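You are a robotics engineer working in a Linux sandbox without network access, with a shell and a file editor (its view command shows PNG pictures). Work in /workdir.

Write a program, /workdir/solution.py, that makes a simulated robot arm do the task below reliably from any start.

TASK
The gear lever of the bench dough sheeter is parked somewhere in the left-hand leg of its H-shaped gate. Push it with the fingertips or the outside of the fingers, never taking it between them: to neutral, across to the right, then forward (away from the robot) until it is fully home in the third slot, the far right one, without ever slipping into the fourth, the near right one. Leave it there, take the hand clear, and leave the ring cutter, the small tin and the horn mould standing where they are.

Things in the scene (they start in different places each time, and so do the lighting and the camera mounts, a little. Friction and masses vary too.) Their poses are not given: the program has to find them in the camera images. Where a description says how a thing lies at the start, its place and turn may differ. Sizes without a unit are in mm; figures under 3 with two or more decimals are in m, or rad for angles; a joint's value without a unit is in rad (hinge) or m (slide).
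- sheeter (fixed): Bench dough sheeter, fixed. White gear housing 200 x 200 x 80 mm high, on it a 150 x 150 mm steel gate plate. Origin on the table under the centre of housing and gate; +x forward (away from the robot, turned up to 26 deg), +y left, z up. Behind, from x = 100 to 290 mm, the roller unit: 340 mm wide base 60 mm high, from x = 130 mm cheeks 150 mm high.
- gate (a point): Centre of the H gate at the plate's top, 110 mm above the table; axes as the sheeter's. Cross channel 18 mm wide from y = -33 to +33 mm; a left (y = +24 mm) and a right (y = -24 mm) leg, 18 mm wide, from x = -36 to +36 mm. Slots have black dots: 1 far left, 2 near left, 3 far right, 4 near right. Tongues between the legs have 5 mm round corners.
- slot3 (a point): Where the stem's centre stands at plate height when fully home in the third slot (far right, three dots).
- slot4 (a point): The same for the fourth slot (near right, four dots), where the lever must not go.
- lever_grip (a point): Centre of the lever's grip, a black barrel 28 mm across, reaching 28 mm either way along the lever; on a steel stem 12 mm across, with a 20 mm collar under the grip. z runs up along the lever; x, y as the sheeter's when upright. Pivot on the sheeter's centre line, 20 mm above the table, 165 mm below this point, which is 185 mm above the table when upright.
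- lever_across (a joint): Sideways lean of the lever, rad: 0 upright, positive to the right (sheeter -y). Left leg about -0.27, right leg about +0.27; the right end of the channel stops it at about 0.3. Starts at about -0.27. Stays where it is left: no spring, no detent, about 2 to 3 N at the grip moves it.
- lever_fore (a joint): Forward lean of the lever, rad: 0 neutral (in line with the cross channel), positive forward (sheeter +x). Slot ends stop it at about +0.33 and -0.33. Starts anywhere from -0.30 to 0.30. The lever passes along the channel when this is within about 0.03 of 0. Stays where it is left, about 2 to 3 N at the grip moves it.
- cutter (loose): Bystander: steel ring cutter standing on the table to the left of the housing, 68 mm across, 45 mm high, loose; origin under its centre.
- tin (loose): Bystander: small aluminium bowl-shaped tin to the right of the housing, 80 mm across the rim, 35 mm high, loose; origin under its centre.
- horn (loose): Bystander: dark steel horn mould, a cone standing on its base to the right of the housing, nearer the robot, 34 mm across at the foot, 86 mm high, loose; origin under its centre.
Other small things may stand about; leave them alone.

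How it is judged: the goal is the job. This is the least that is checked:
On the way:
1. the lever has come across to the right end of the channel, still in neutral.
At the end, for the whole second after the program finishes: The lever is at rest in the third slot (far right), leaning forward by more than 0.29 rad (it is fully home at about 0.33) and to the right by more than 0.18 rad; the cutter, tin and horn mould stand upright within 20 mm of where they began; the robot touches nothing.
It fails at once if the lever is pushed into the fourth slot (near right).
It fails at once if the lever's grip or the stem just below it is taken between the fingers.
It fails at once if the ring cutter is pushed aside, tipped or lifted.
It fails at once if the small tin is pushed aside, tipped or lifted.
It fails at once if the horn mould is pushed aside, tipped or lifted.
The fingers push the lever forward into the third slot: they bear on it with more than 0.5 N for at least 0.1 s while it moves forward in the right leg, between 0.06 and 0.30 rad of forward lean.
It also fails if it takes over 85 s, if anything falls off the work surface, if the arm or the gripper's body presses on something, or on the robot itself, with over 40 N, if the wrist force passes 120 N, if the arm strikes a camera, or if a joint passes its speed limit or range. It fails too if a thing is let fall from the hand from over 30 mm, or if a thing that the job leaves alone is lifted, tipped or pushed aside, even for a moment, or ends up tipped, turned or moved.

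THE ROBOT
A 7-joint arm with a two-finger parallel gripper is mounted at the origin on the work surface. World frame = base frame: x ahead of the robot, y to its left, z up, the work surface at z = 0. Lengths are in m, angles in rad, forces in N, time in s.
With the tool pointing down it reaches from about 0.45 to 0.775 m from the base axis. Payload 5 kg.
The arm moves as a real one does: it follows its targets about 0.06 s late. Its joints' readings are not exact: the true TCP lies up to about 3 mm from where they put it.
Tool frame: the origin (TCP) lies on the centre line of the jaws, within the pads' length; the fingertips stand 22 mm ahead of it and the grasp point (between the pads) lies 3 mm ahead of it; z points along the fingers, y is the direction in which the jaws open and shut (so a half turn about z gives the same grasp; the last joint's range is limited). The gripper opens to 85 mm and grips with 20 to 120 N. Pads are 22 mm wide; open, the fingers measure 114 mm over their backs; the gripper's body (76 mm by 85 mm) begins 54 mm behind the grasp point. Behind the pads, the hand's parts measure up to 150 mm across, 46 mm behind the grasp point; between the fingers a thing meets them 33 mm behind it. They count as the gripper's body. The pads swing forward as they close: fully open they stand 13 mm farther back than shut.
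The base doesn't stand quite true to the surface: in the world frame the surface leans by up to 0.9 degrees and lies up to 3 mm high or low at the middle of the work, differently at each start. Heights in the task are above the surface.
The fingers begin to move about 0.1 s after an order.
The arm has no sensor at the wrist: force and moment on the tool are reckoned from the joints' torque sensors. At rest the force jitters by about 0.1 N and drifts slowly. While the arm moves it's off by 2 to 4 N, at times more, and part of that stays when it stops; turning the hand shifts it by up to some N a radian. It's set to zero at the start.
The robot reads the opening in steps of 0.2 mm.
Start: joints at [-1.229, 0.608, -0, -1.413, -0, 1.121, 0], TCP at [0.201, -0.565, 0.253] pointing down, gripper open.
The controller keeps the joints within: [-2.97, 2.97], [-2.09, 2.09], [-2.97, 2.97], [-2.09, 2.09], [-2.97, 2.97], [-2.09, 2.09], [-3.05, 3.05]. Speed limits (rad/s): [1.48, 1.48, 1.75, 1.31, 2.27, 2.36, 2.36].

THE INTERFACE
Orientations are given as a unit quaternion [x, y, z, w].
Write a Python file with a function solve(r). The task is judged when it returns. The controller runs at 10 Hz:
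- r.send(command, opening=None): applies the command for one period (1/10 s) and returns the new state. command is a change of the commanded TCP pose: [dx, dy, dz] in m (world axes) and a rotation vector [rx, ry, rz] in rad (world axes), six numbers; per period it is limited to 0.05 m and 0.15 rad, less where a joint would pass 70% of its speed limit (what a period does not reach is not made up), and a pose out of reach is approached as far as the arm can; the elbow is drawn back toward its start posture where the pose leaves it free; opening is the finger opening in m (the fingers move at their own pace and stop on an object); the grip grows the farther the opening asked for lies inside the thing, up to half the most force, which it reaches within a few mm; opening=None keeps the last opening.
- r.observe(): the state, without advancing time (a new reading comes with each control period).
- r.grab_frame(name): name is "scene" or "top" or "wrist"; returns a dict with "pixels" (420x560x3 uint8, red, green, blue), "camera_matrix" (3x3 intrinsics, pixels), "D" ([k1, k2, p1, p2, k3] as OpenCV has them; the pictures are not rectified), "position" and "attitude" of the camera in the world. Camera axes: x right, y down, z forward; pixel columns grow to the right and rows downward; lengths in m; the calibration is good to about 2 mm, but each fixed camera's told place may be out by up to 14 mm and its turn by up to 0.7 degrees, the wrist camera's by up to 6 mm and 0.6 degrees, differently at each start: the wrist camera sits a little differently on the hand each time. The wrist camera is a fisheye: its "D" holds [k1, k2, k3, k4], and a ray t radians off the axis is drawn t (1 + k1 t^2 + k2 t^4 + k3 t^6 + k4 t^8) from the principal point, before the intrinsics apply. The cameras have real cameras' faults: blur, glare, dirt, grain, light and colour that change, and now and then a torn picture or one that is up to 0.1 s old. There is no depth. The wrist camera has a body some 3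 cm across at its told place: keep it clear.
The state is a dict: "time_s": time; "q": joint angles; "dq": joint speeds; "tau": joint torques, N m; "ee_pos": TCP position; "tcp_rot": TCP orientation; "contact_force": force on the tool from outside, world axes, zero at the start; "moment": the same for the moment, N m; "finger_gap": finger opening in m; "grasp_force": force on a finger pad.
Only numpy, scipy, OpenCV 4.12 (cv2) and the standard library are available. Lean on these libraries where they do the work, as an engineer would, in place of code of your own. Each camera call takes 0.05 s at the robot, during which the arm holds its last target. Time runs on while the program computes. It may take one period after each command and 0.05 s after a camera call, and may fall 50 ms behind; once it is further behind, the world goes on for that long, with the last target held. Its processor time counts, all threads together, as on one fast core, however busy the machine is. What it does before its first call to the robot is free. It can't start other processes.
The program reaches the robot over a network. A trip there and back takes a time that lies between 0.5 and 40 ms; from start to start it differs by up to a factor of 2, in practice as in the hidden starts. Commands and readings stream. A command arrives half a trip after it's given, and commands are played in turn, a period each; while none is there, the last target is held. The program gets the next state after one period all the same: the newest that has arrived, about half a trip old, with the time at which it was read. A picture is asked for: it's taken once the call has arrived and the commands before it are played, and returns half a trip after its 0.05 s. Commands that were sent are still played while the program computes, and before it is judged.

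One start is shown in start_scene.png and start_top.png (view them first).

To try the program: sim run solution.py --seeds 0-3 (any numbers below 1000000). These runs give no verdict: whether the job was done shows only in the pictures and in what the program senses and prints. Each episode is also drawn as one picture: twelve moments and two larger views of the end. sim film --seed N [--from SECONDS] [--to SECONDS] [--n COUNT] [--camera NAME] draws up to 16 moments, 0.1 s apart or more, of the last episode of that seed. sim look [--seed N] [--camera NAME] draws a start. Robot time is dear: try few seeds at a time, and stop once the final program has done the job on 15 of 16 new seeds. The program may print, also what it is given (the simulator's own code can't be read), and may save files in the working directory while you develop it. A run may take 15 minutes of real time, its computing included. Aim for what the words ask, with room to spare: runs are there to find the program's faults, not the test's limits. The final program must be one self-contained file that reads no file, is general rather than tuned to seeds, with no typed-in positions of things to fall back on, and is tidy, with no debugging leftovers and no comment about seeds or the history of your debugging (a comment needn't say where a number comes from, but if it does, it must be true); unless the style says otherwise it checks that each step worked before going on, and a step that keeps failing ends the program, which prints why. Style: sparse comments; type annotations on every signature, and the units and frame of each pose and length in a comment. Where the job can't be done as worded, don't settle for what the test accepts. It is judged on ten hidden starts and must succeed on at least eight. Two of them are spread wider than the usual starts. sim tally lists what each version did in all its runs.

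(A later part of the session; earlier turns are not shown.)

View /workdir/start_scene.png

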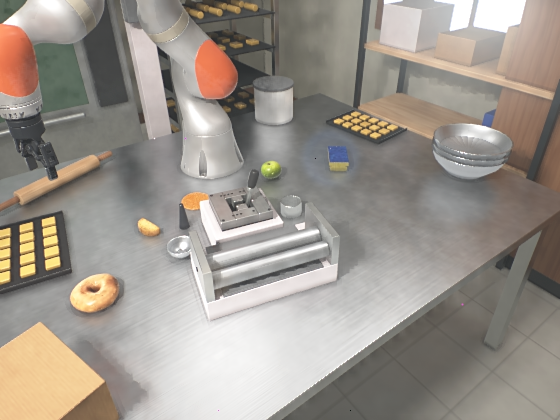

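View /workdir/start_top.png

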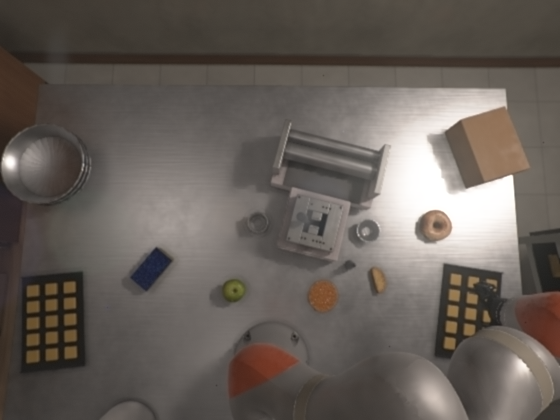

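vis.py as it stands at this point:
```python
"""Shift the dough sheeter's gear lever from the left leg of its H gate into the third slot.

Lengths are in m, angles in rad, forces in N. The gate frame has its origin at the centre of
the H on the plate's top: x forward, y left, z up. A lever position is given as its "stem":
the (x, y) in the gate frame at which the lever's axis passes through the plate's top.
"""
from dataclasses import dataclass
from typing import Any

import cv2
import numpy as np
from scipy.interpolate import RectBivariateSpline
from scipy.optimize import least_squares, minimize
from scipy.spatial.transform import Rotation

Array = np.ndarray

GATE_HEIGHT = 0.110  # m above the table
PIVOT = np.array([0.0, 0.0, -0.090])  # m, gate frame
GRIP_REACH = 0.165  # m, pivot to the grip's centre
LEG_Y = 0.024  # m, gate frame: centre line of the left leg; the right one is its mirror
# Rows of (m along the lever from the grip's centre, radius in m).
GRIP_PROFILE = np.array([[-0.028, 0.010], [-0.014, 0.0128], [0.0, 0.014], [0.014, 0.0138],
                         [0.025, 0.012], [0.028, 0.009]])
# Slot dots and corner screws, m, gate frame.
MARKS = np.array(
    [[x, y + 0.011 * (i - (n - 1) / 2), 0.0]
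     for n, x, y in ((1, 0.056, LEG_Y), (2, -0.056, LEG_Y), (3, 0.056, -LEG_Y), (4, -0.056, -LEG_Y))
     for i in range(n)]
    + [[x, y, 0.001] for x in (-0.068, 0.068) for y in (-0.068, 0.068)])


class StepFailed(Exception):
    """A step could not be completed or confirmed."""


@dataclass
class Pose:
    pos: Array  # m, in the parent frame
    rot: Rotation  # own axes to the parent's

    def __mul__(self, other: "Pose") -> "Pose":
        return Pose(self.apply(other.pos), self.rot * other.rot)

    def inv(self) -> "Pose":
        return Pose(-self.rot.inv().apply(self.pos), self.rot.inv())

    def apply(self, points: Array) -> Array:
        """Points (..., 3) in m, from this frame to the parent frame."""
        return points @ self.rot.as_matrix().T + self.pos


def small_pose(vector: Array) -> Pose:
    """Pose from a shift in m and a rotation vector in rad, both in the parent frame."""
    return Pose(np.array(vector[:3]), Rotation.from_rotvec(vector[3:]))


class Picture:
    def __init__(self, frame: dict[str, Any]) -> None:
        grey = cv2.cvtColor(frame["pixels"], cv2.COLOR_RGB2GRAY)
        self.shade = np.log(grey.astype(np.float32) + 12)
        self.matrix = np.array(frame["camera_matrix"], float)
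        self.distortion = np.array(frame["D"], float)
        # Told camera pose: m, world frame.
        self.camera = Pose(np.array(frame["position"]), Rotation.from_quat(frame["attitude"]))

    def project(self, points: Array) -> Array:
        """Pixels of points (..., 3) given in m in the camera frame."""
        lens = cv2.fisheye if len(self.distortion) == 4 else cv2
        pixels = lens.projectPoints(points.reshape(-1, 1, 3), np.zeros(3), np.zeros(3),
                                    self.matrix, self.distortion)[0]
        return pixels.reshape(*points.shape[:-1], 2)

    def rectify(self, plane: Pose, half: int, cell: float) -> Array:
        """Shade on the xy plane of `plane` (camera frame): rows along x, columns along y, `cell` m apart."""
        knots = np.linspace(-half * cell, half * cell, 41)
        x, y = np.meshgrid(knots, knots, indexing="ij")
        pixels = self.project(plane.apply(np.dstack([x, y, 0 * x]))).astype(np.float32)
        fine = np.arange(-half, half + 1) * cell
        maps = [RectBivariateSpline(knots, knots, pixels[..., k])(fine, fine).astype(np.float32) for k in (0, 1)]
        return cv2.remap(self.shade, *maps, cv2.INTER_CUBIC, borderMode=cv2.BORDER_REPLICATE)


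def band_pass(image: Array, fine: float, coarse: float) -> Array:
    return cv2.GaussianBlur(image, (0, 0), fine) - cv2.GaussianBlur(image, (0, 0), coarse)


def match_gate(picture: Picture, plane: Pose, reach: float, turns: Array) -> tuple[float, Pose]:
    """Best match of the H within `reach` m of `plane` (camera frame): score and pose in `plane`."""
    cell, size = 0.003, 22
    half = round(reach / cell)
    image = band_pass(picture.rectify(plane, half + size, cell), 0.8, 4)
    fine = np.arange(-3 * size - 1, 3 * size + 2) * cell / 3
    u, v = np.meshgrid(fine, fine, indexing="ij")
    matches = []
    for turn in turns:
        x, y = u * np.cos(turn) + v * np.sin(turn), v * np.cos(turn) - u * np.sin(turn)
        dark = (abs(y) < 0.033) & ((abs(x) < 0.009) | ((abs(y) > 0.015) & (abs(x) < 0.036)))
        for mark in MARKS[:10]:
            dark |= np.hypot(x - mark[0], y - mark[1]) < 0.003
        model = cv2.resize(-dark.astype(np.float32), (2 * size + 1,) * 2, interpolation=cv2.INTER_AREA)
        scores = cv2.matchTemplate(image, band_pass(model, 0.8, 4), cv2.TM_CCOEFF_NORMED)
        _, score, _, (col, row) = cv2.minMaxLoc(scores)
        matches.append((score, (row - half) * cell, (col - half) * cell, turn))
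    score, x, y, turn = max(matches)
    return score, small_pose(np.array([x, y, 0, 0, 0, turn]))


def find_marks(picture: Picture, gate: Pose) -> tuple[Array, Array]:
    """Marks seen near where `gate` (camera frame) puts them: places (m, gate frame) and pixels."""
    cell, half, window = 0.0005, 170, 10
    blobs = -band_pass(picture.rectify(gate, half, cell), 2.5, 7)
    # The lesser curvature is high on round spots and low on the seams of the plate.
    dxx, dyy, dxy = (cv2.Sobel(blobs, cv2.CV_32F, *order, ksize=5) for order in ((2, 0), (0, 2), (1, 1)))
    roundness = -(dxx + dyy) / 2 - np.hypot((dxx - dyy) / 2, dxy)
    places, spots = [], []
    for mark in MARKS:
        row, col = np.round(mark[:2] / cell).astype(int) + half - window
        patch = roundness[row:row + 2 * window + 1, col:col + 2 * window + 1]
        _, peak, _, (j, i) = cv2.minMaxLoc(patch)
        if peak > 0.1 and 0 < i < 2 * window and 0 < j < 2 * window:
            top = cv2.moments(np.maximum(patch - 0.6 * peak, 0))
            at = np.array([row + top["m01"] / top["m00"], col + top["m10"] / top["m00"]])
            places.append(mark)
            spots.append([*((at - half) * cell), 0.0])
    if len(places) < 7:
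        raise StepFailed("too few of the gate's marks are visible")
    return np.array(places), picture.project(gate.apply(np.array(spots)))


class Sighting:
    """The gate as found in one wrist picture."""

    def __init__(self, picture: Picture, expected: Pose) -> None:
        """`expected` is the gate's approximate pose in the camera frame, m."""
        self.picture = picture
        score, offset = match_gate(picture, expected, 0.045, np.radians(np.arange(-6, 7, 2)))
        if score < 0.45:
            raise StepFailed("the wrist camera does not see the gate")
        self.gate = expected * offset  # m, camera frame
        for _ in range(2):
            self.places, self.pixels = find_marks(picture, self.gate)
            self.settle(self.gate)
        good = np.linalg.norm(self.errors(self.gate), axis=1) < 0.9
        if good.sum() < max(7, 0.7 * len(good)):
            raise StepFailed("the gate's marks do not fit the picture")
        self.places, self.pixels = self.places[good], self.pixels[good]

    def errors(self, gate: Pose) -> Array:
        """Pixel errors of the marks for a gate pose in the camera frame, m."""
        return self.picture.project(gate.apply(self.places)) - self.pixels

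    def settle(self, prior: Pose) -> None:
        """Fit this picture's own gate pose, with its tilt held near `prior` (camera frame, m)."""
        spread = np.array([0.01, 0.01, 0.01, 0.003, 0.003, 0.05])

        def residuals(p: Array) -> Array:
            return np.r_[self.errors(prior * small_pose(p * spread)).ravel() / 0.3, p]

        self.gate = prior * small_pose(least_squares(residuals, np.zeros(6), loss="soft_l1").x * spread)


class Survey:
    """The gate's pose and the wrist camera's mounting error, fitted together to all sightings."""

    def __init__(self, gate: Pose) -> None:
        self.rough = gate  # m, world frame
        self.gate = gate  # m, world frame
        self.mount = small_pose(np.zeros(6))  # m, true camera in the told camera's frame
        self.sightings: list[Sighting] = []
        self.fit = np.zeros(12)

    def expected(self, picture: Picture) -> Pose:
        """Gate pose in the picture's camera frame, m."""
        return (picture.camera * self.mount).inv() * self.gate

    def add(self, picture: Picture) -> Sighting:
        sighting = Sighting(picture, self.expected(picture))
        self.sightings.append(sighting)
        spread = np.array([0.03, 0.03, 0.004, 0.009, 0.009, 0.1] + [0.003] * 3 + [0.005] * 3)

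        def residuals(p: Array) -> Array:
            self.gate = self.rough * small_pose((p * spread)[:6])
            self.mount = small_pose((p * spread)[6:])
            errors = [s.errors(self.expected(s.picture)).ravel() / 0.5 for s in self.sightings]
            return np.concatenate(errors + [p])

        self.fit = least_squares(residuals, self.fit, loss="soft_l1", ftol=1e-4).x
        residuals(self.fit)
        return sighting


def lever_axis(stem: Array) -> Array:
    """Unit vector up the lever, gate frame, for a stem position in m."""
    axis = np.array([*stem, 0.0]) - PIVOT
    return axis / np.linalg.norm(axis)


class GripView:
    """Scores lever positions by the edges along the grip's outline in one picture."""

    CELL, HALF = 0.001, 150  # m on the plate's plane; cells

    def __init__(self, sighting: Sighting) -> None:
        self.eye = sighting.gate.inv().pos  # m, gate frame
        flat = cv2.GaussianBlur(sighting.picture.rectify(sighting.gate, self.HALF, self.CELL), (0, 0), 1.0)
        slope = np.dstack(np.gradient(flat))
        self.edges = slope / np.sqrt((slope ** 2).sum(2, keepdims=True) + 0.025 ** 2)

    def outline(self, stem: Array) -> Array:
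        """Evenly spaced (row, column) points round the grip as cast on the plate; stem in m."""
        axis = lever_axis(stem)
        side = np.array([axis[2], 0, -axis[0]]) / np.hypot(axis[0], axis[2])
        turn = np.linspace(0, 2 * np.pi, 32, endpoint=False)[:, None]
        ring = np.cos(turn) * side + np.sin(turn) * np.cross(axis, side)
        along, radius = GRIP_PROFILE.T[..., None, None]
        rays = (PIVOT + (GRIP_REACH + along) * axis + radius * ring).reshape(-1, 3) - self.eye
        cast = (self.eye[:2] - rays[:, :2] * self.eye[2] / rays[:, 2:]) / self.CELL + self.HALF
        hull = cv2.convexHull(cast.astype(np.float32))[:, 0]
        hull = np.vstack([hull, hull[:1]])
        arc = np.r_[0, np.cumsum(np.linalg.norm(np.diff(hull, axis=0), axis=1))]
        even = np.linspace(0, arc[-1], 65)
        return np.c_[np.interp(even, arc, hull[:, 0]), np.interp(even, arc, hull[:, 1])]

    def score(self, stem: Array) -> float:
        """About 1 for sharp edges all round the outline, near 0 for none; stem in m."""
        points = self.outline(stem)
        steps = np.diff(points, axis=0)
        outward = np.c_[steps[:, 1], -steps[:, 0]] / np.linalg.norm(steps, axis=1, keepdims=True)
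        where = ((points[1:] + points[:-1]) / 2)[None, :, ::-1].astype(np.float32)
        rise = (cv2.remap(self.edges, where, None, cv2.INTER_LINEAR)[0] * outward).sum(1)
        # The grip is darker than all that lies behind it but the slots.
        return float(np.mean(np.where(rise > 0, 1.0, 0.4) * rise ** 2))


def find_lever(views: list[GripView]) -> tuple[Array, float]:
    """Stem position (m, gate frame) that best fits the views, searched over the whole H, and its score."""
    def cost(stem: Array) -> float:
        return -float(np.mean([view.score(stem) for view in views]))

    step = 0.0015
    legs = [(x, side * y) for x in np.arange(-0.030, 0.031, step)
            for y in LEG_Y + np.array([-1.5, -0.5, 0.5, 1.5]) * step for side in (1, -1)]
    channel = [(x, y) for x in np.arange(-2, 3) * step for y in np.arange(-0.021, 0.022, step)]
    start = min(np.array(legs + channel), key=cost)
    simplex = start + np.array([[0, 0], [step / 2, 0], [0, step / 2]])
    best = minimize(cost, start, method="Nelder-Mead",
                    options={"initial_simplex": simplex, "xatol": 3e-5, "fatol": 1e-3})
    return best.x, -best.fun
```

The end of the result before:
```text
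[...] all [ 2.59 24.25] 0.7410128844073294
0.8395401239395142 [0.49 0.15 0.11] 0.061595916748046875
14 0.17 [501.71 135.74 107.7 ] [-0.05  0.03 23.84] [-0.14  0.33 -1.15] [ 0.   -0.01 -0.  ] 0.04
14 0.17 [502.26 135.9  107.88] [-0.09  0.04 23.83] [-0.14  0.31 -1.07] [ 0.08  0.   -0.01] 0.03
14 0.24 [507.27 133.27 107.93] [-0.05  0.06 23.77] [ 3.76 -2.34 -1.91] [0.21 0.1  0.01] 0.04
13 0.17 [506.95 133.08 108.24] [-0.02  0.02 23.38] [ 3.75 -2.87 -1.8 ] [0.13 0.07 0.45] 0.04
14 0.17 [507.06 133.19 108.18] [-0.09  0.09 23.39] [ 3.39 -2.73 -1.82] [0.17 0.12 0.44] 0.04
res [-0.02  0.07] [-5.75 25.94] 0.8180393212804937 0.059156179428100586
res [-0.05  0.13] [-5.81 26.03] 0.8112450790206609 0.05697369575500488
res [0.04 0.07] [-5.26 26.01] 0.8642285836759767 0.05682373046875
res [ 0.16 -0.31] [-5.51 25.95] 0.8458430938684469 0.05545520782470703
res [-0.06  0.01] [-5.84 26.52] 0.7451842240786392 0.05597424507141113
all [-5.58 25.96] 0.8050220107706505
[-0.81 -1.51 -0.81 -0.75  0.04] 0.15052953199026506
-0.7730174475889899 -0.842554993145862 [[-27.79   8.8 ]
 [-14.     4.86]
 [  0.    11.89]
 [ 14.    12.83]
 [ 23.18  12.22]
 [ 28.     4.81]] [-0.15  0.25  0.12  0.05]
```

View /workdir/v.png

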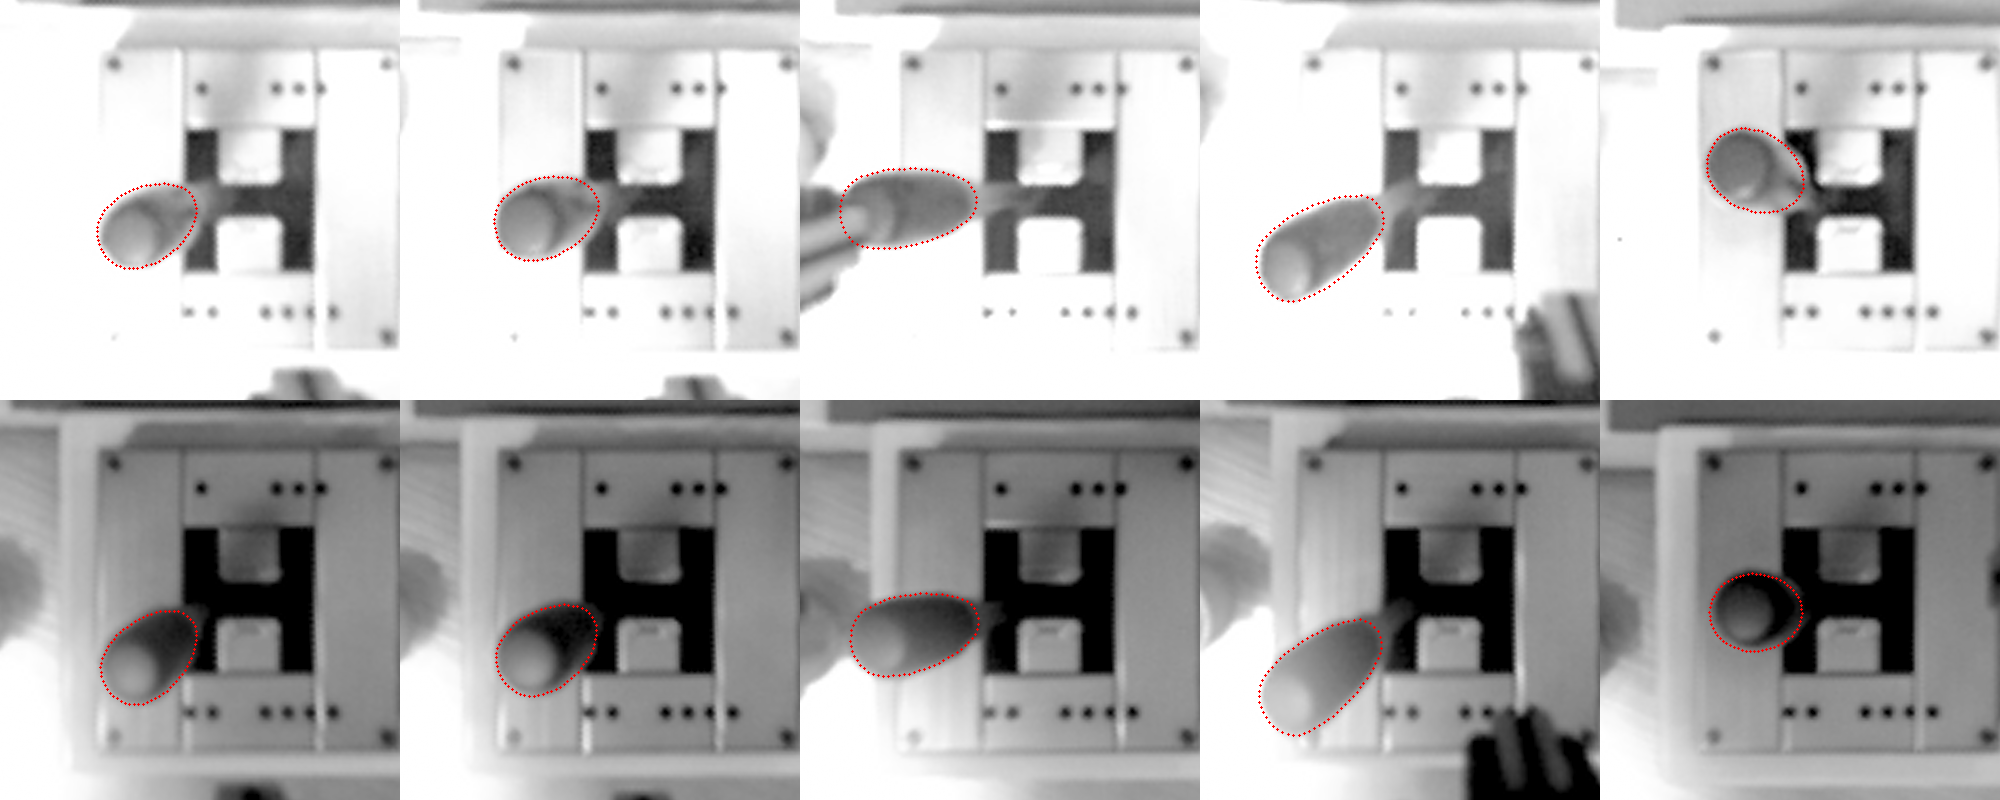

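```bash
cd /workdir; python3 - <<'E'
s=open('vis.py').read()
s=s.replace('0.056','0.055').replace('[[x, y, 0.001] for x in (-0.068, 0.068) for y in (-0.068, 0.068)]','[[x, y, 0.0] for x in (-0.067, 0.067) for y in (-0.067, 0.067)]')
a=s.index('# Rows of (m along');b=s.index('# Slot dots')
s=s[:a]+'''# The grip as pictures show it: rows of (m along the lever from its centre, radius in m).
GRIP_PROFILE = np.array([[-0.028, 0.009], [0.0, 0.0125], [0.014, 0.013], [0.024, 0.012], [0.028, 0.007]])
'''+s[b:]
s=s.replace('''for y in (-0.067, 0.067)])
''','''for y in (-0.067, 0.067)])
HOME_X = 0.0295  # m, gate frame: stem at the far end of a leg
RIGHT_Y = -0.0268  # m, gate frame: stem at the right end of the channel

PERIOD = 0.1  # s
TIME_LIMIT = 72.0  # s after which no new stroke is begun
TIP_AHEAD = 0.022  # m along tool z, TCP to fingertips
WRIST_BEHIND = 0.300  # m along tool z, fingertips to the wrist's centre
SHOULDER_HEIGHT = 0.360  # m, world frame
WRIST_RANGE = (0.428, 0.785)  # m from the shoulder, kept inside the elbow's limits
CAMERA_OFFSET = np.array([0.070, 0.019, 0.0])  # m, fingertips to wrist camera, level, x along tool x
TRAVEL_HEIGHT = 0.135  # m, gate frame: fingertips clear the lever's top by 30 mm
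TOUCH_GAP = 0.026  # m, the shut fingers' centre line to the grip's when a finger's back touches it
STOP_FORCE = 8.0  # N of rise that marks an end stop
JAM_FORCE = 20.0  # N of rise that ends any move near the lever
# Hand headings, rad from the gate's x, that turn a finger's back along the stroke.
FORE_HEADING, ACROSS_HEADING = -np.pi / 2, 0.0
''')
s+='''

def grip_centre(stem: Array) -> Array:
    """Centre of the grip, m in the gate frame, for a stem position in m."""
    return PIVOT + GRIP_REACH * lever_axis(stem)


def tool_pose(place: Array) -> Pose:
    """TCP pose (m, world frame) for a place: fingertip x, y, z (m, world frame) and heading (rad).

    The hand points down, and leans only as far as the elbow's range demands.
    """
    tip, heading = place[:3], place[3]
    radius, drop = np.hypot(*tip[:2]), SHOULDER_HEIGHT - tip[2]
    span = np.hypot(radius, drop)
    wrist = np.clip(np.hypot(radius, WRIST_BEHIND - drop), *WRIST_RANGE)
    cosine = (span ** 2 + WRIST_BEHIND ** 2 - wrist ** 2) / (2 * span * WRIST_BEHIND)
    lean = np.arccos(cosine) - np.arctan2(radius, drop)
    rot = (Rotation.from_rotvec(lean * np.array([-tip[1], tip[0], 0]) / radius)
           * Rotation.from_euler("xz", [np.pi, heading]))
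    return Pose(tip - rot.apply([0, 0, TIP_AHEAD]), rot)


class Arm:
    """Moves the shut hand between places (fingertips in m and heading in rad, world frame)."""

    def __init__(self, robot: Any) -> None:
        self.robot = robot
        self.state = robot.observe()
        self.target = self.measured()  # commanded TCP pose: m, world frame
        x_axis = self.target.rot.apply([1, 0, 0])
        self.place = np.r_[self.target.apply(np.array([0, 0, TIP_AHEAD])), np.arctan2(x_axis[1], x_axis[0])]

    def measured(self) -> Pose:
        """TCP pose: m, world frame."""
        return Pose(np.array(self.state["ee_pos"]), Rotation.from_quat(self.state["tcp_rot"]))

    def force(self) -> Array:
        """Force on the hand: N, world frame."""
        return np.array(self.state["contact_force"])

    def step(self, place: Array) -> None:
        goal = tool_pose(place)
        command = np.r_[goal.pos - self.target.pos, (goal.rot * self.target.rot.inv()).as_rotvec()]
        self.state = self.robot.send(command, 0.0)
        self.target, self.place = goal, place

    def hold(self, periods: int) -> None:
        for _ in range(periods):
            self.step(self.place)

    def move(self, place: Array, speed: float, force_limit: float = np.inf) -> bool:
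        """Ease along a line at up to `speed` m/s; False if the force changed by `force_limit` N."""
        start, change, unloaded = self.place, place - self.place, self.force()
        length = np.linalg.norm(change[:3])
        duration = max(np.pi / 2 * max(length / speed, abs(change[3]) / 1.3), np.sqrt(8 * length))
        for phase in np.linspace(0, np.pi, int(duration / PERIOD) + 2)[1:]:
            self.step(start + change * (1 - np.cos(phase)) / 2)
            if np.linalg.norm(self.force() - unloaded) > force_limit:
                return False
        return True

    def arrive(self, place: Array, speed: float = 0.3) -> None:
        """Move through free space at up to `speed` m/s, come to rest and confirm the pose."""
        for _ in range(3):
            self.move(place, speed)
            self.hold(3)
            error = self.measured().inv() * self.target
            if np.linalg.norm(error.pos) < 0.001 and error.rot.magnitude() < 0.005:
                return
            self.hold(3)
            self.target = self.measured()
        raise StepFailed("the arm does not reach its target")


class Shifter:
    def __init__(self, robot: Any) -> None:
        self.robot = robot
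        self.arm = Arm(robot)
        self.survey = Survey(self.find_gate())
        self.stem = np.array([0.0, LEG_Y])  # m, gate frame; measured by look() before any stroke

    def find_gate(self) -> Pose:
        """Rough gate pose (m, world frame) from the fixed cameras."""
        bench = Pose(np.array([0.56, 0.0, GATE_HEIGHT]), Rotation.identity())  # middle of the arm's reach
        for name in ("top", "scene") * 3:
            picture = Picture(self.robot.grab_frame(name))
            score, offset = match_gate(picture, picture.camera.inv() * bench, 0.36,
                                       np.radians(np.arange(-39, 40, 3)))
            if score > 0.62:
                return bench * offset
            self.arm.hold(2)
        raise StepFailed("the fixed cameras do not show the gate")

    def place(self, tip: Array, heading: float) -> Array:
        """World place for fingertips (m) and a heading (rad) given in the gate frame."""
        gate = self.survey.gate
        return np.r_[gate.apply(tip), gate.rot.as_euler("xyz")[2] + heading]

    def viewpoint(self, over: Array, heading: float) -> Array:
        """World place that puts the wrist camera above `over` (x, y in m, gate frame)."""
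        offset = Rotation.from_euler("z", heading).apply(CAMERA_OFFSET)
        return self.place(np.r_[over, TRAVEL_HEIGHT] - offset, heading)

    def approach(self) -> None:
        goal = self.viewpoint(np.zeros(2), ACROSS_HEADING)
        self.arm.move(np.r_[self.arm.place[:2], goal[2] + 0.03, self.arm.place[3]], 0.2)
        self.arm.arrive(goal + np.array([0, 0, 0.03, 0]), 0.35)

    def look(self, headings: tuple[float, float]) -> None:
        """Measure the stem from above until two views agree, turning through `headings` (rad, gate frame)."""
        over = 0.6 * grip_centre(self.stem)[:2]
        shifts = np.array([[0, 0], [0.02, 0], [-0.02, 0.02], [0, -0.03], [0.03, 0.03], [-0.03, -0.02]])
        views: list[GripView] = []
        reason = "the views do not agree on the lever"
        for index, shift in enumerate(shifts):
            self.arm.arrive(self.viewpoint(over + shift, headings[min(index, 1)]))
            try:
                views.append(GripView(self.survey.add(Picture(self.robot.grab_frame("wrist")))))
            except StepFailed as failure:
                reason = str(failure)
                continue
            if len(views) >= 2:
                stem, _ = find_lever(views)
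                if sum(view.score(stem) > 0.4 for view in views) >= 2:
                    self.stem = stem
                    return
        raise StepFailed(reason)

    def stroke(self, goal: Array, heading: float, to_stop: bool, extra: float = 0.0) -> None:
        """Push the stem to `goal` (m, gate frame) with a finger's back, then lift the hand clear.

        With `to_stop` the end is found by feel. The fingers travel `extra` m farther than reckoned.
        """
        arm, start = self.arm, self.stem
        if arm.state["time_s"] > TIME_LIMIT:
            raise StepFailed("out of time")
        ahead = np.r_[goal - start, 0.0] / np.linalg.norm(goal - start)

        def behind(stem: Array, gap: float) -> Array:
            """World place `gap` m short of touching the grip, the tips just below its centre."""
            return self.place(grip_centre(stem) - (TOUCH_GAP + gap) * ahead - [0, 0, 0.004], heading)

        def above(place: Array) -> Array:
            return np.r_[place[:2], self.survey.gate.pos[2] + TRAVEL_HEIGHT, place[3]]

        # A lever that leans towards the hand meets it early, with the top of its grip.
        overhang = max(0.0, -0.028 * lever_axis(start) @ ahead)
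        entry = behind(start, overhang + 0.014)
        arm.move(above(entry), 0.25)
        if not arm.move(entry, 0.12, JAM_FORCE):
            arm.arrive(above(entry), 0.12)
            return
        arm.move(behind(start, overhang + 0.004), 0.06)

        length = np.linalg.norm(grip_centre(goal) - grip_centre(start))
        lead_in = overhang + 0.004

        def along(distance: float) -> Array:
            """World place after `distance` m of the stroke; negative before it, over `length` after it."""
            inside = np.clip(distance, 0, length)
            return behind(start + (goal - start) * inside / length, inside - distance)

        end = length + extra
        slow_from = end - (0.007 if to_stop else 0.003)
        last = end + (0.008 if to_stop else 0.0)
        forward = self.survey.gate.rot.apply(ahead)
        distance, loads = -lead_in, [-arm.force() @ forward]
        while distance < last:
            speed = np.clip(0.006 + 3 * (slow_from - distance), 0.006, 0.03)
            distance = min(distance + speed * PERIOD, last)
            arm.step(along(distance))
            loads.append(-arm.force() @ forward)
            at_stop = to_stop and distance > slow_from and loads[-1] - np.median(loads[-15:]) > STOP_FORCE
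            if at_stop or loads[-1] - loads[0] > JAM_FORCE:
                break
        else:
            arm.hold(2)
        clear = arm.place - 0.014 * np.r_[forward, 0.0]
        arm.move(clear, 0.06)
        arm.move(above(clear), 0.15)
        self.stem = goal

    def to_neutral(self) -> None:
        extra = {True: 0.0, False: 0.0}  # m, learnt for forward and for backward strokes
        for _ in range(4):
            if abs(self.stem[0]) < 0.0015:
                return
            forward = bool(self.stem[0] < 0)
            self.stroke(np.array([0.0, self.stem[1]]), FORE_HEADING, False, extra[forward])
            self.look((FORE_HEADING, ACROSS_HEADING))
            short = grip_centre(self.stem)[0] * (-1 if forward else 1)
            extra[forward] += float(np.clip(short, -0.006, 0.006))
        if abs(self.stem[0]) > 0.0025:
            raise StepFailed("the lever will not come to neutral")

    def across(self) -> None:
        for attempt in range(3):
            if self.stem[1] > 0.015:
                self.to_neutral()
            self.stroke(np.array([self.stem[0], RIGHT_Y]), ACROSS_HEADING, True, 0.003 * attempt)
            self.look((ACROSS_HEADING, FORE_HEADING))
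            if self.stem[1] < RIGHT_Y + 0.0015:
                return
        raise StepFailed("the lever will not cross to the right end of the channel")

    def home(self) -> None:
        for attempt in range(3):
            self.stroke(np.array([HOME_X, self.stem[1]]), FORE_HEADING, True, 0.003 * attempt)
            self.look((FORE_HEADING, FORE_HEADING))
            if self.stem[1] > -0.019:
                raise StepFailed("the lever has left the right leg")
            if self.stem[0] > HOME_X - 0.0012:
                return
        raise StepFailed("the lever will not go fully home")


def solve(r: Any) -> None:
    try:
        shifter = Shifter(r)
        shifter.approach()
        shifter.look((ACROSS_HEADING, FORE_HEADING))
        shifter.across()
        shifter.home()
    except StepFailed as failure:
        print(f"Stopped: {failure}.")
        return
    x, y = shifter.stem * 1000
    print(f"The lever is home in the third slot: stem at x = {x:.1f} mm, y = {y:.1f} mm in the gate.")
'''
s=s.replace('''        residuals(self.fit)
        return''','''        residuals(self.fit)
        sighting.settle(self.expected(picture))
        return''')
open('solution.py','w').write(s)
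E
cat > hook.py <<'E'

import pickle
np.set_printoptions(precision=2,suppress=True,linewidth=200)
LOG={'frames':[],'steps':[],'views':[],'strokes':[]}
_fl=find_lever
def find_lever(views):
    st,sc=_fl(views);print('  lever',st*1e3,[round(v.score(st),2) for v in views]);LOG['views'].append((st,[v.eye for v in views]));return st,sc
_st=Shifter.stroke
def stroke(self,goal,h,ts,extra=0.):
    n=len(LOG['steps']);print(round(self.arm.state['time_s'],1),'stroke',self.stem*1e3,goal*1e3,round(extra*1e3,1));s0=self.stem
    _st(self,goal,h,ts,extra);g=self.survey.gate
    LOG['strokes'].append((s0,goal,ts,g.pos,g.rot.as_quat(),n,len(LOG['steps'])))
Shifter.stroke=stroke
_sp=Arm.step
def step(self,p):
    _sp(self,p);LOG['steps'].append((p,self.state))
Arm.step=step
_add=Survey.add
def add(self,p):
    try: return _add(self,p)
    except StepFailed as e: print('  FAILVIEW',e);raise
Survey.add=add
_solve=solve
class Wrap:
    def __init__(s,r):s.r=r;s.send=r.send;s.observe=r.observe
    def grab_frame(s,n):
        f=s.r.grab_frame(n);f['name']=n;LOG['frames'].append(f);return f
def solve(r):
    _solve(Wrap(r));q=np.array([s['q'] for _,s in LOG['steps']])
    k=LOG['strokes'][-1][3] if LOG['strokes'] else np.zeros(3);print('gate',k*1e3,'q4',q[:,3].min().round(2),q[:,3].max().round(2),'q7',abs(q[:,6]).max().round(2))
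    pickle.dump(LOG,open('/workdir/data/r_%d_%d.pkl'%(k[0]*1e3,k[1]*1e3),'wb'))
E
cat > forces.py <<'E'
from solution import *
import pickle,sys
for fn in sys.argv[1:]:
    L=pickle.load(open(fn,'rb'));print(fn)
    for s0,goal,ts,gp,gq,a,b in L['strokes']:
        g=Pose(gp,Rotation.from_quat(gq));ah=np.r_[goal-s0,0];ah/=np.linalg.norm(ah);fw=g.rot.apply(ah);o=[]
        for p,s in L['steps'][a:b]:
            t=g.inv().apply(p[:3])
            if t[2]>.076: continue
            m=g.inv().apply(s['ee_pos']+Rotation.from_quat(s['tcp_rot']).apply([0,0,.022]));e=grip_centre(goal)@ah-TOUCH_GAP
            o.append('%.1f/%.1f:%.1f'%((t@ah-e)*1e3,(m@ah-e)*1e3,-s['contact_force']@fw))
        print(s0*1e3,goal*1e3,' '.join(o))
E
cat solution.py hook.py > dev.py; sim run dev.py --seeds 3; python3 forces.py data/r_*
```

```text
seed 3: ran (38.33 s, 0.58 s of it while the program computed)
  peaks (forces smoothed over 0.04 s; joint_speed as a share of its limit): {'wrist_N': 16.28, 'joint_speed': 0.56}
  printed:
      lever [ 7.52 25.18] [0.93, 0.81]
    6.7 stroke [ 7.52 25.18] [ 0.   25.18] 0.0
      lever [ 0.84 25.14] [0.8, 0.87]
    15.1 stroke [ 0.84 25.14] [  0.84 -26.8 ] 0.0
      lever [  0.51 -27.89] [0.87, 0.92]
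    27.5 stroke [  0.51 -27.89] [ 29.5  -27.89] 0.0
      lever [ 29.88 -27.68] [0.95, 0.94]
    The lever is home in the third slot: stem at x = 29.9 mm, y = -27.7 mm in the gate.
    gate [ 632.58 -127.06  112.31] q4 -1.61 -1.03 q7 1.43
seed 3 drawn, picture: /workdir/pics/film_4_3.png
1 run
data/r_632_-127.pkl
[ 7.52435303 25.17984009] [ 0.         25.17984009] -29.5/-29.5:0.4 -29.5/-29.4:-0.2 -29.5/-29.4:-0.5 -27.0/-28.4:0.3 -22.0/-24.9:-0.2 -19.5/-21.0:0.4 -16.5/-18.3:0.5 -13.5/-15.3:0.7 -10.5/-12.5:2.1 -7.7/-9.6:2.8 -5.7/-7.1:2.8 -4.3/-5.3:2.5 -3.3/-4.1:2.5 -2.6/-3.2:2.7 -2.0/-2.6:2.1 -1.4/-2.0:2.6 -0.8/-1.4:2.4 -0.2/-0.8:2.4 -0.0/-0.3:2.2 -0.0/-0.2:1.8 -0.0/-0.2:1.8 -2.1/-1.0:0.6 -7.0/-4.1:0.1 -11.9/-9.0:-0.9 -14.0/-12.8:-0.8 -14.0/-13.9:0.5 -14.1/-13.9:0.2
[ 0.84025812 25.13994813] [  0.84025812 -26.8       ] -113.0/-113.0:0.8 -113.0/-113.0:-0.6 -113.0/-113.0:0.2 -110.5/-112.0:0.2 -105.5/-108.6:1.0 -103.0/-104.4:-0.4 -100.0/-101.8:0.4 -97.0/-98.8:-0.4 -94.0/-95.9:3.7 -91.0/-93.0:4.1 -88.2/-90.1:2.6 -85.4/-87.3:1.9 -82.5/-84.4:1.9 -79.6/-81.5:2.2 -76.6/-78.6:2.2 -73.6/-75.6:2.0 -70.6/-72.6:2.5 -67.5/-69.6:4.0 -64.5/-66.5:3.1 -61.4/-63.4:2.9 -58.3/-60.3:2.3 -55.2/-57.2:1.8 -52.1/-54.1:1.0 -49.0/-51.0:1.3 -45.9/-47.9:1.8 -42.7/-44.7:1.9 -39.6/-41.6:1.6 -36.5/-38.5:2.2 -33.4/-35.4:1.7 -30.3/-32.3:2.6 -27.3/-29.2:3.3 -24.2/-26.2:1.8 -21.2/-23.1:1.4 -18.2/-20.1:0.6 -15.2/-17.1:3.4 -12.3/-14.2:1.9 -10.0/-11.5:1.3 -8.4/-9.4:1.2 -7.2/-8.0:1.1 -6.5/-7.0:1.7 -5.9/-6.3:1.7 -5.3/-5.8:1.5 -4.8/-5.2:1.1 -4.2/-4.6:1.1 -3.6/-4.1:0.8 -3.1/-3.5:1.0 -2.5/-3.0:0.5 -2.0/-2.4:1.1 -1.4/-1.8:1.1 -0.8/-1.3:1.8 -0.3/-0.7:1.7 0.3/-0.2:1.7 0.9/0.4:1.1 1.5/1.0:1.8 2.1/1.6:2.1 2.7/2.1:3.4 3.3/2.6:4.6 3.9/3.0:5.8 4.5/3.5:8.1 5.1/3.9:11.0 3.0/3.4:5.9 -1.9/1.0:-0.5 -6.9/-3.9:-0.2 -8.9/-7.8:-0.2 -8.9/-9.0:-1.5 -8.9/-9.0:-0.1
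[  0.50918345 -27.88809648] [ 29.5        -27.88809648] -62.3/-62.3:-1.0 -62.4/-62.4:-0.7 -62.4/-62.5:-0.1 -59.9/-61.5:0.1 -54.9/-57.9:1.0 -52.4/-53.9:-0.7 -49.4/-51.2:-0.3 -46.3/-48.3:3.4 -43.2/-45.2:2.6 -40.1/-42.1:2.3 -37.0/-39.0:2.7 -34.0/-35.9:3.6 -30.9/-32.8:3.1 -27.9/-29.8:2.2 -24.8/-26.8:4.2 -21.9/-23.9:4.7 -18.9/-21.0:6.5 -16.0/-18.1:7.1 -13.0/-15.2:8.8 -10.5/-12.4:8.2 -8.7/-10.1:6.9 -7.4/-8.5:6.6 -6.6/-7.4:6.8 -6.0/-6.6:6.0 -5.4/-6.0:6.7 -4.9/-5.5:5.7 -4.3/-4.9:5.6 -3.7/-4.4:5.5 -3.2/-3.8:5.9 -2.6/-3.2:7.0 -2.1/-2.7:7.1 -1.5/-2.1:7.3 -1.0/-1.6:7.2 -0.5/-1.0:6.8 0.1/-0.5:6.3 0.7/0.1:5.9 1.3/0.6:5.6 1.9/1.1:7.1 2.5/1.6:8.2 3.1/2.1:10.2 3.7/2.5:13.2 4.3/2.9:15.7 2.2/2.6:9.3 -2.7/0.2:-0.4 -7.7/-4.7:-0.8 -9.7/-8.5:-1.0 -9.7/-9.8:0.3 -9.6/-9.8:-0.8
```

```bash
cd /workdir; sim film --seed 3 --from 8 --to 35 --n 16 --camera wrist
```

View /workdir/pics/film_4_3.png

View /workdir/pics/part_2_3.png

```text
picture: /workdir/pics/part_2_3.png
```

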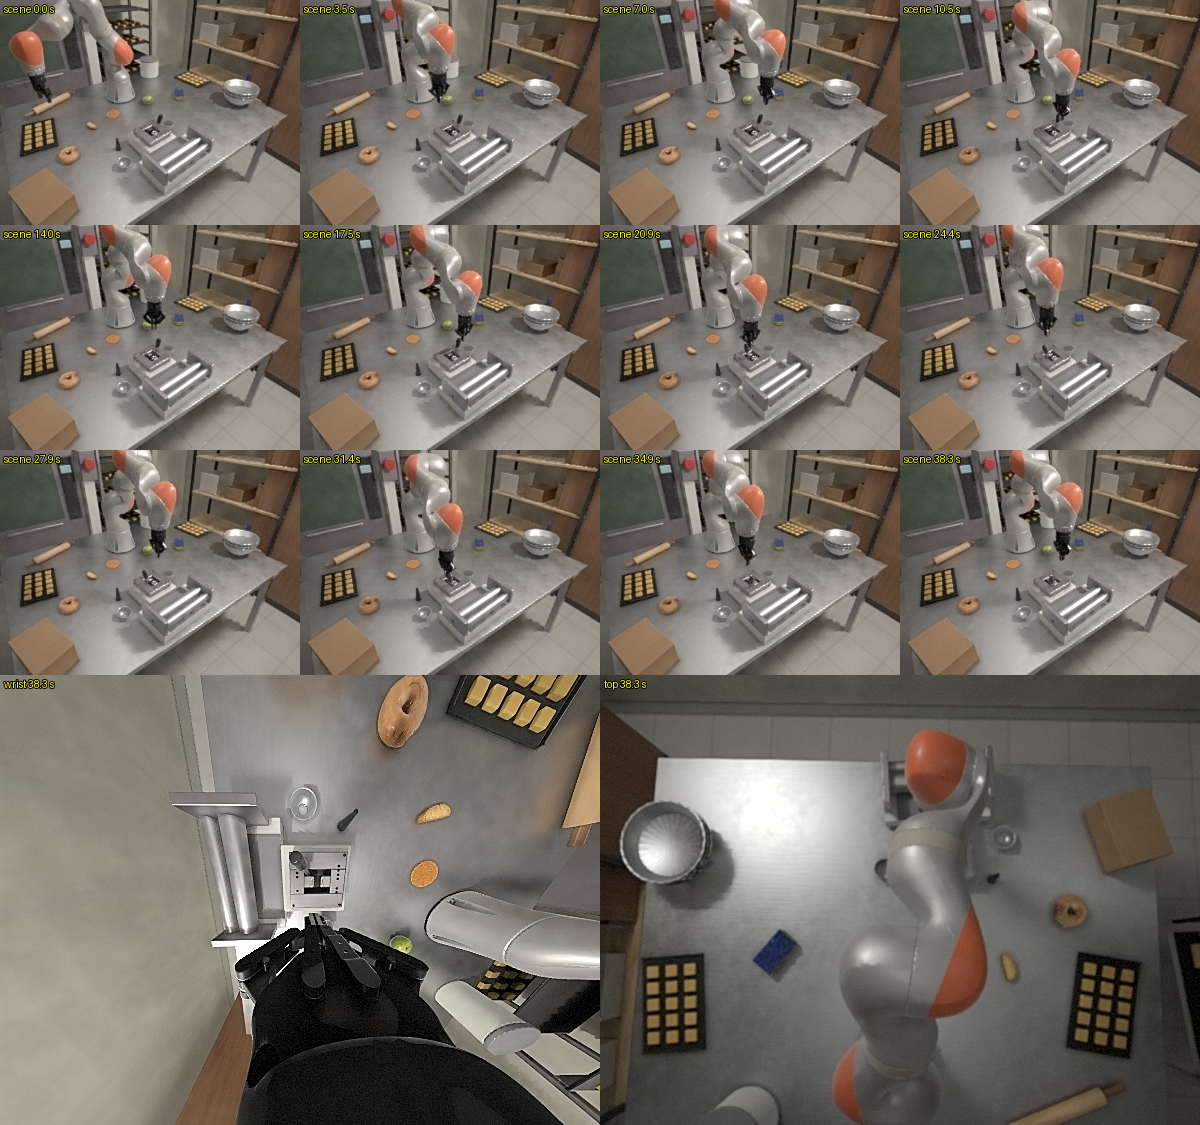

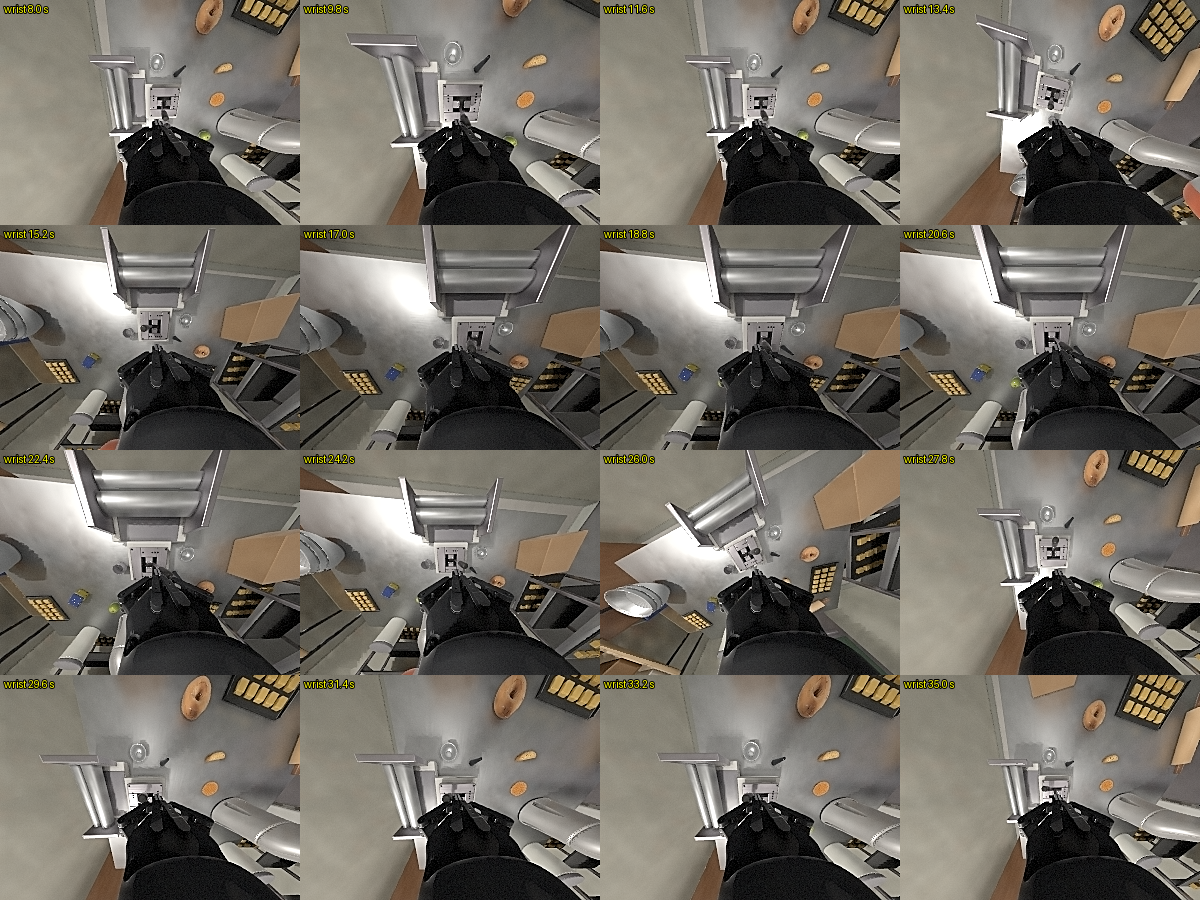

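```bash
cd /workdir; sed -i 's/^HOME_X = 0.0295/HOME_X = 0.0298/; s/^RIGHT_Y = -0.0268/RIGHT_Y = -0.0277/; s/^TOUCH_GAP = 0.026/TOUCH_GAP = 0.025/' solution.py; cat solution.py hook.py > dev.py; sim run dev.py --seeds 9,11,13,19; ls data
```

```text
seed 9: ran (38.14 s, 0.57 s of it while the program computed)
  peaks (forces smoothed over 0.04 s; joint_speed as a share of its limit): {'wrist_N': 17.42, 'joint_speed': 0.61}
  printed:
      lever [-6.76 25.85] [0.89, 0.86]
    6.9 stroke [-6.76 25.85] [ 0.   25.85] 0.0
      lever [ 1.02 25.64] [0.71, 0.78]
    15.1 stroke [ 1.02 25.64] [  1.02 -27.7 ] 0.0
      lever [  0.98 -27.52] [0.86, 0.88]
    27.3 stroke [  0.98 -27.52] [ 29.8  -27.52] 0.0
      lever [ 30.66 -27.52] [0.91, 0.91]
    The lever is home in the third slot: stem at x = 30.7 mm, y = -27.5 mm in the gate.
    gate [476.14  27.72 111.55] q4 -2.03 -1.36 q7 1.6
seed 11: ran (30.55 s, 0.44 s of it while the program computed)
  peaks (forces smoothed over 0.04 s; joint_speed as a share of its limit): {'wrist_N': 22.72, 'joint_speed': 0.55}
  printed:
      lever [ 0.47 24.78] [0.95, 0.9]
    7.0 stroke [ 0.47 24.78] [  0.47 -27.7 ] 0.0
      lever [  0.42 -27.39] [0.92, 0.91]
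    20.0 stroke [  0.42 -27.39] [ 29.8  -27.39] 0.0
      lever [ 30.34 -27.52] [0.96, 0.96]
    The lever is home in the third slot: stem at x = 30.3 mm, y = -27.5 mm in the gate.
    gate [488.09  23.72 107.71] q4 -2.05 -1.36 q7 2.2
seed 13: ran (38.56 s, 0.57 s of it while the program computed)
  peaks (forces smoothed over 0.04 s; joint_speed as a share of its limit): {'wrist_N': 14.89, 'joint_speed': 0.57}
  printed:
      lever [ 9.46 25.53] [0.88, 0.95]
    7.0 stroke [ 9.46 25.53] [ 0.   25.53] 0.0
      lever [-0.45 25.39] [0.9, 0.91]
    15.5 stroke [-0.45 25.39] [ -0.45 -27.7 ] 0.0
      lever [ -0.42 -27.66] [0.96, 0.97]
    27.6 stroke [ -0.42 -27.66] [ 29.8  -27.66] 0.0
      lever [ 30.31 -27.41] [0.97, 0.97]
    The lever is home in the third slot: stem at x = 30.3 mm, y = -27.4 mm in the gate.
    gate [640.53 -53.52 112.12] q4 -1.68 -1.0 q7 1.58
seed 19: ran (38.55 s, 0.58 s of it while the program computed)
  peaks (forces smoothed over 0.04 s; joint_speed as a share of its limit): {'wrist_N': 16.85, 'joint_speed': 0.54}
  printed:
      lever [-3.64 25.32] [0.84, 0.89]
    7.8 stroke [-3.64 25.32] [ 0.   25.32] 0.0
      lever [ 0.82 25.31] [0.88, 0.9]
    15.8 stroke [ 0.82 25.31] [  0.82 -27.7 ] 0.0
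      lever [  0.9  -27.39] [0.94, 0.96]
    27.9 stroke [  0.9  -27.39] [ 29.8  -27.39] 0.0
      lever [ 30.28 -27.05] [0.97, 0.96]
    The lever is home in the third slot: stem at x = 30.3 mm, y = -27.1 mm in the gate.
    gate [450.03 191.87 112.21] q4 -2.05 -1.36 q7 2.52
seed 9 drawn, picture: /workdir/pics/film_8_9.png
seed 11 drawn, picture: /workdir/pics/film_8_11.png
seed 13 drawn, picture: /workdir/pics/film_8_13.png
seed 19 drawn, picture: /workdir/pics/film_8_19.png
4 run
p_0.484_-0.027.pkl
p_0.493_0.150.pkl
r_450_191.pkl
r_476_27.pkl
r_488_23.pkl
r_632_-127.pkl
r_640_-53.pkl
```

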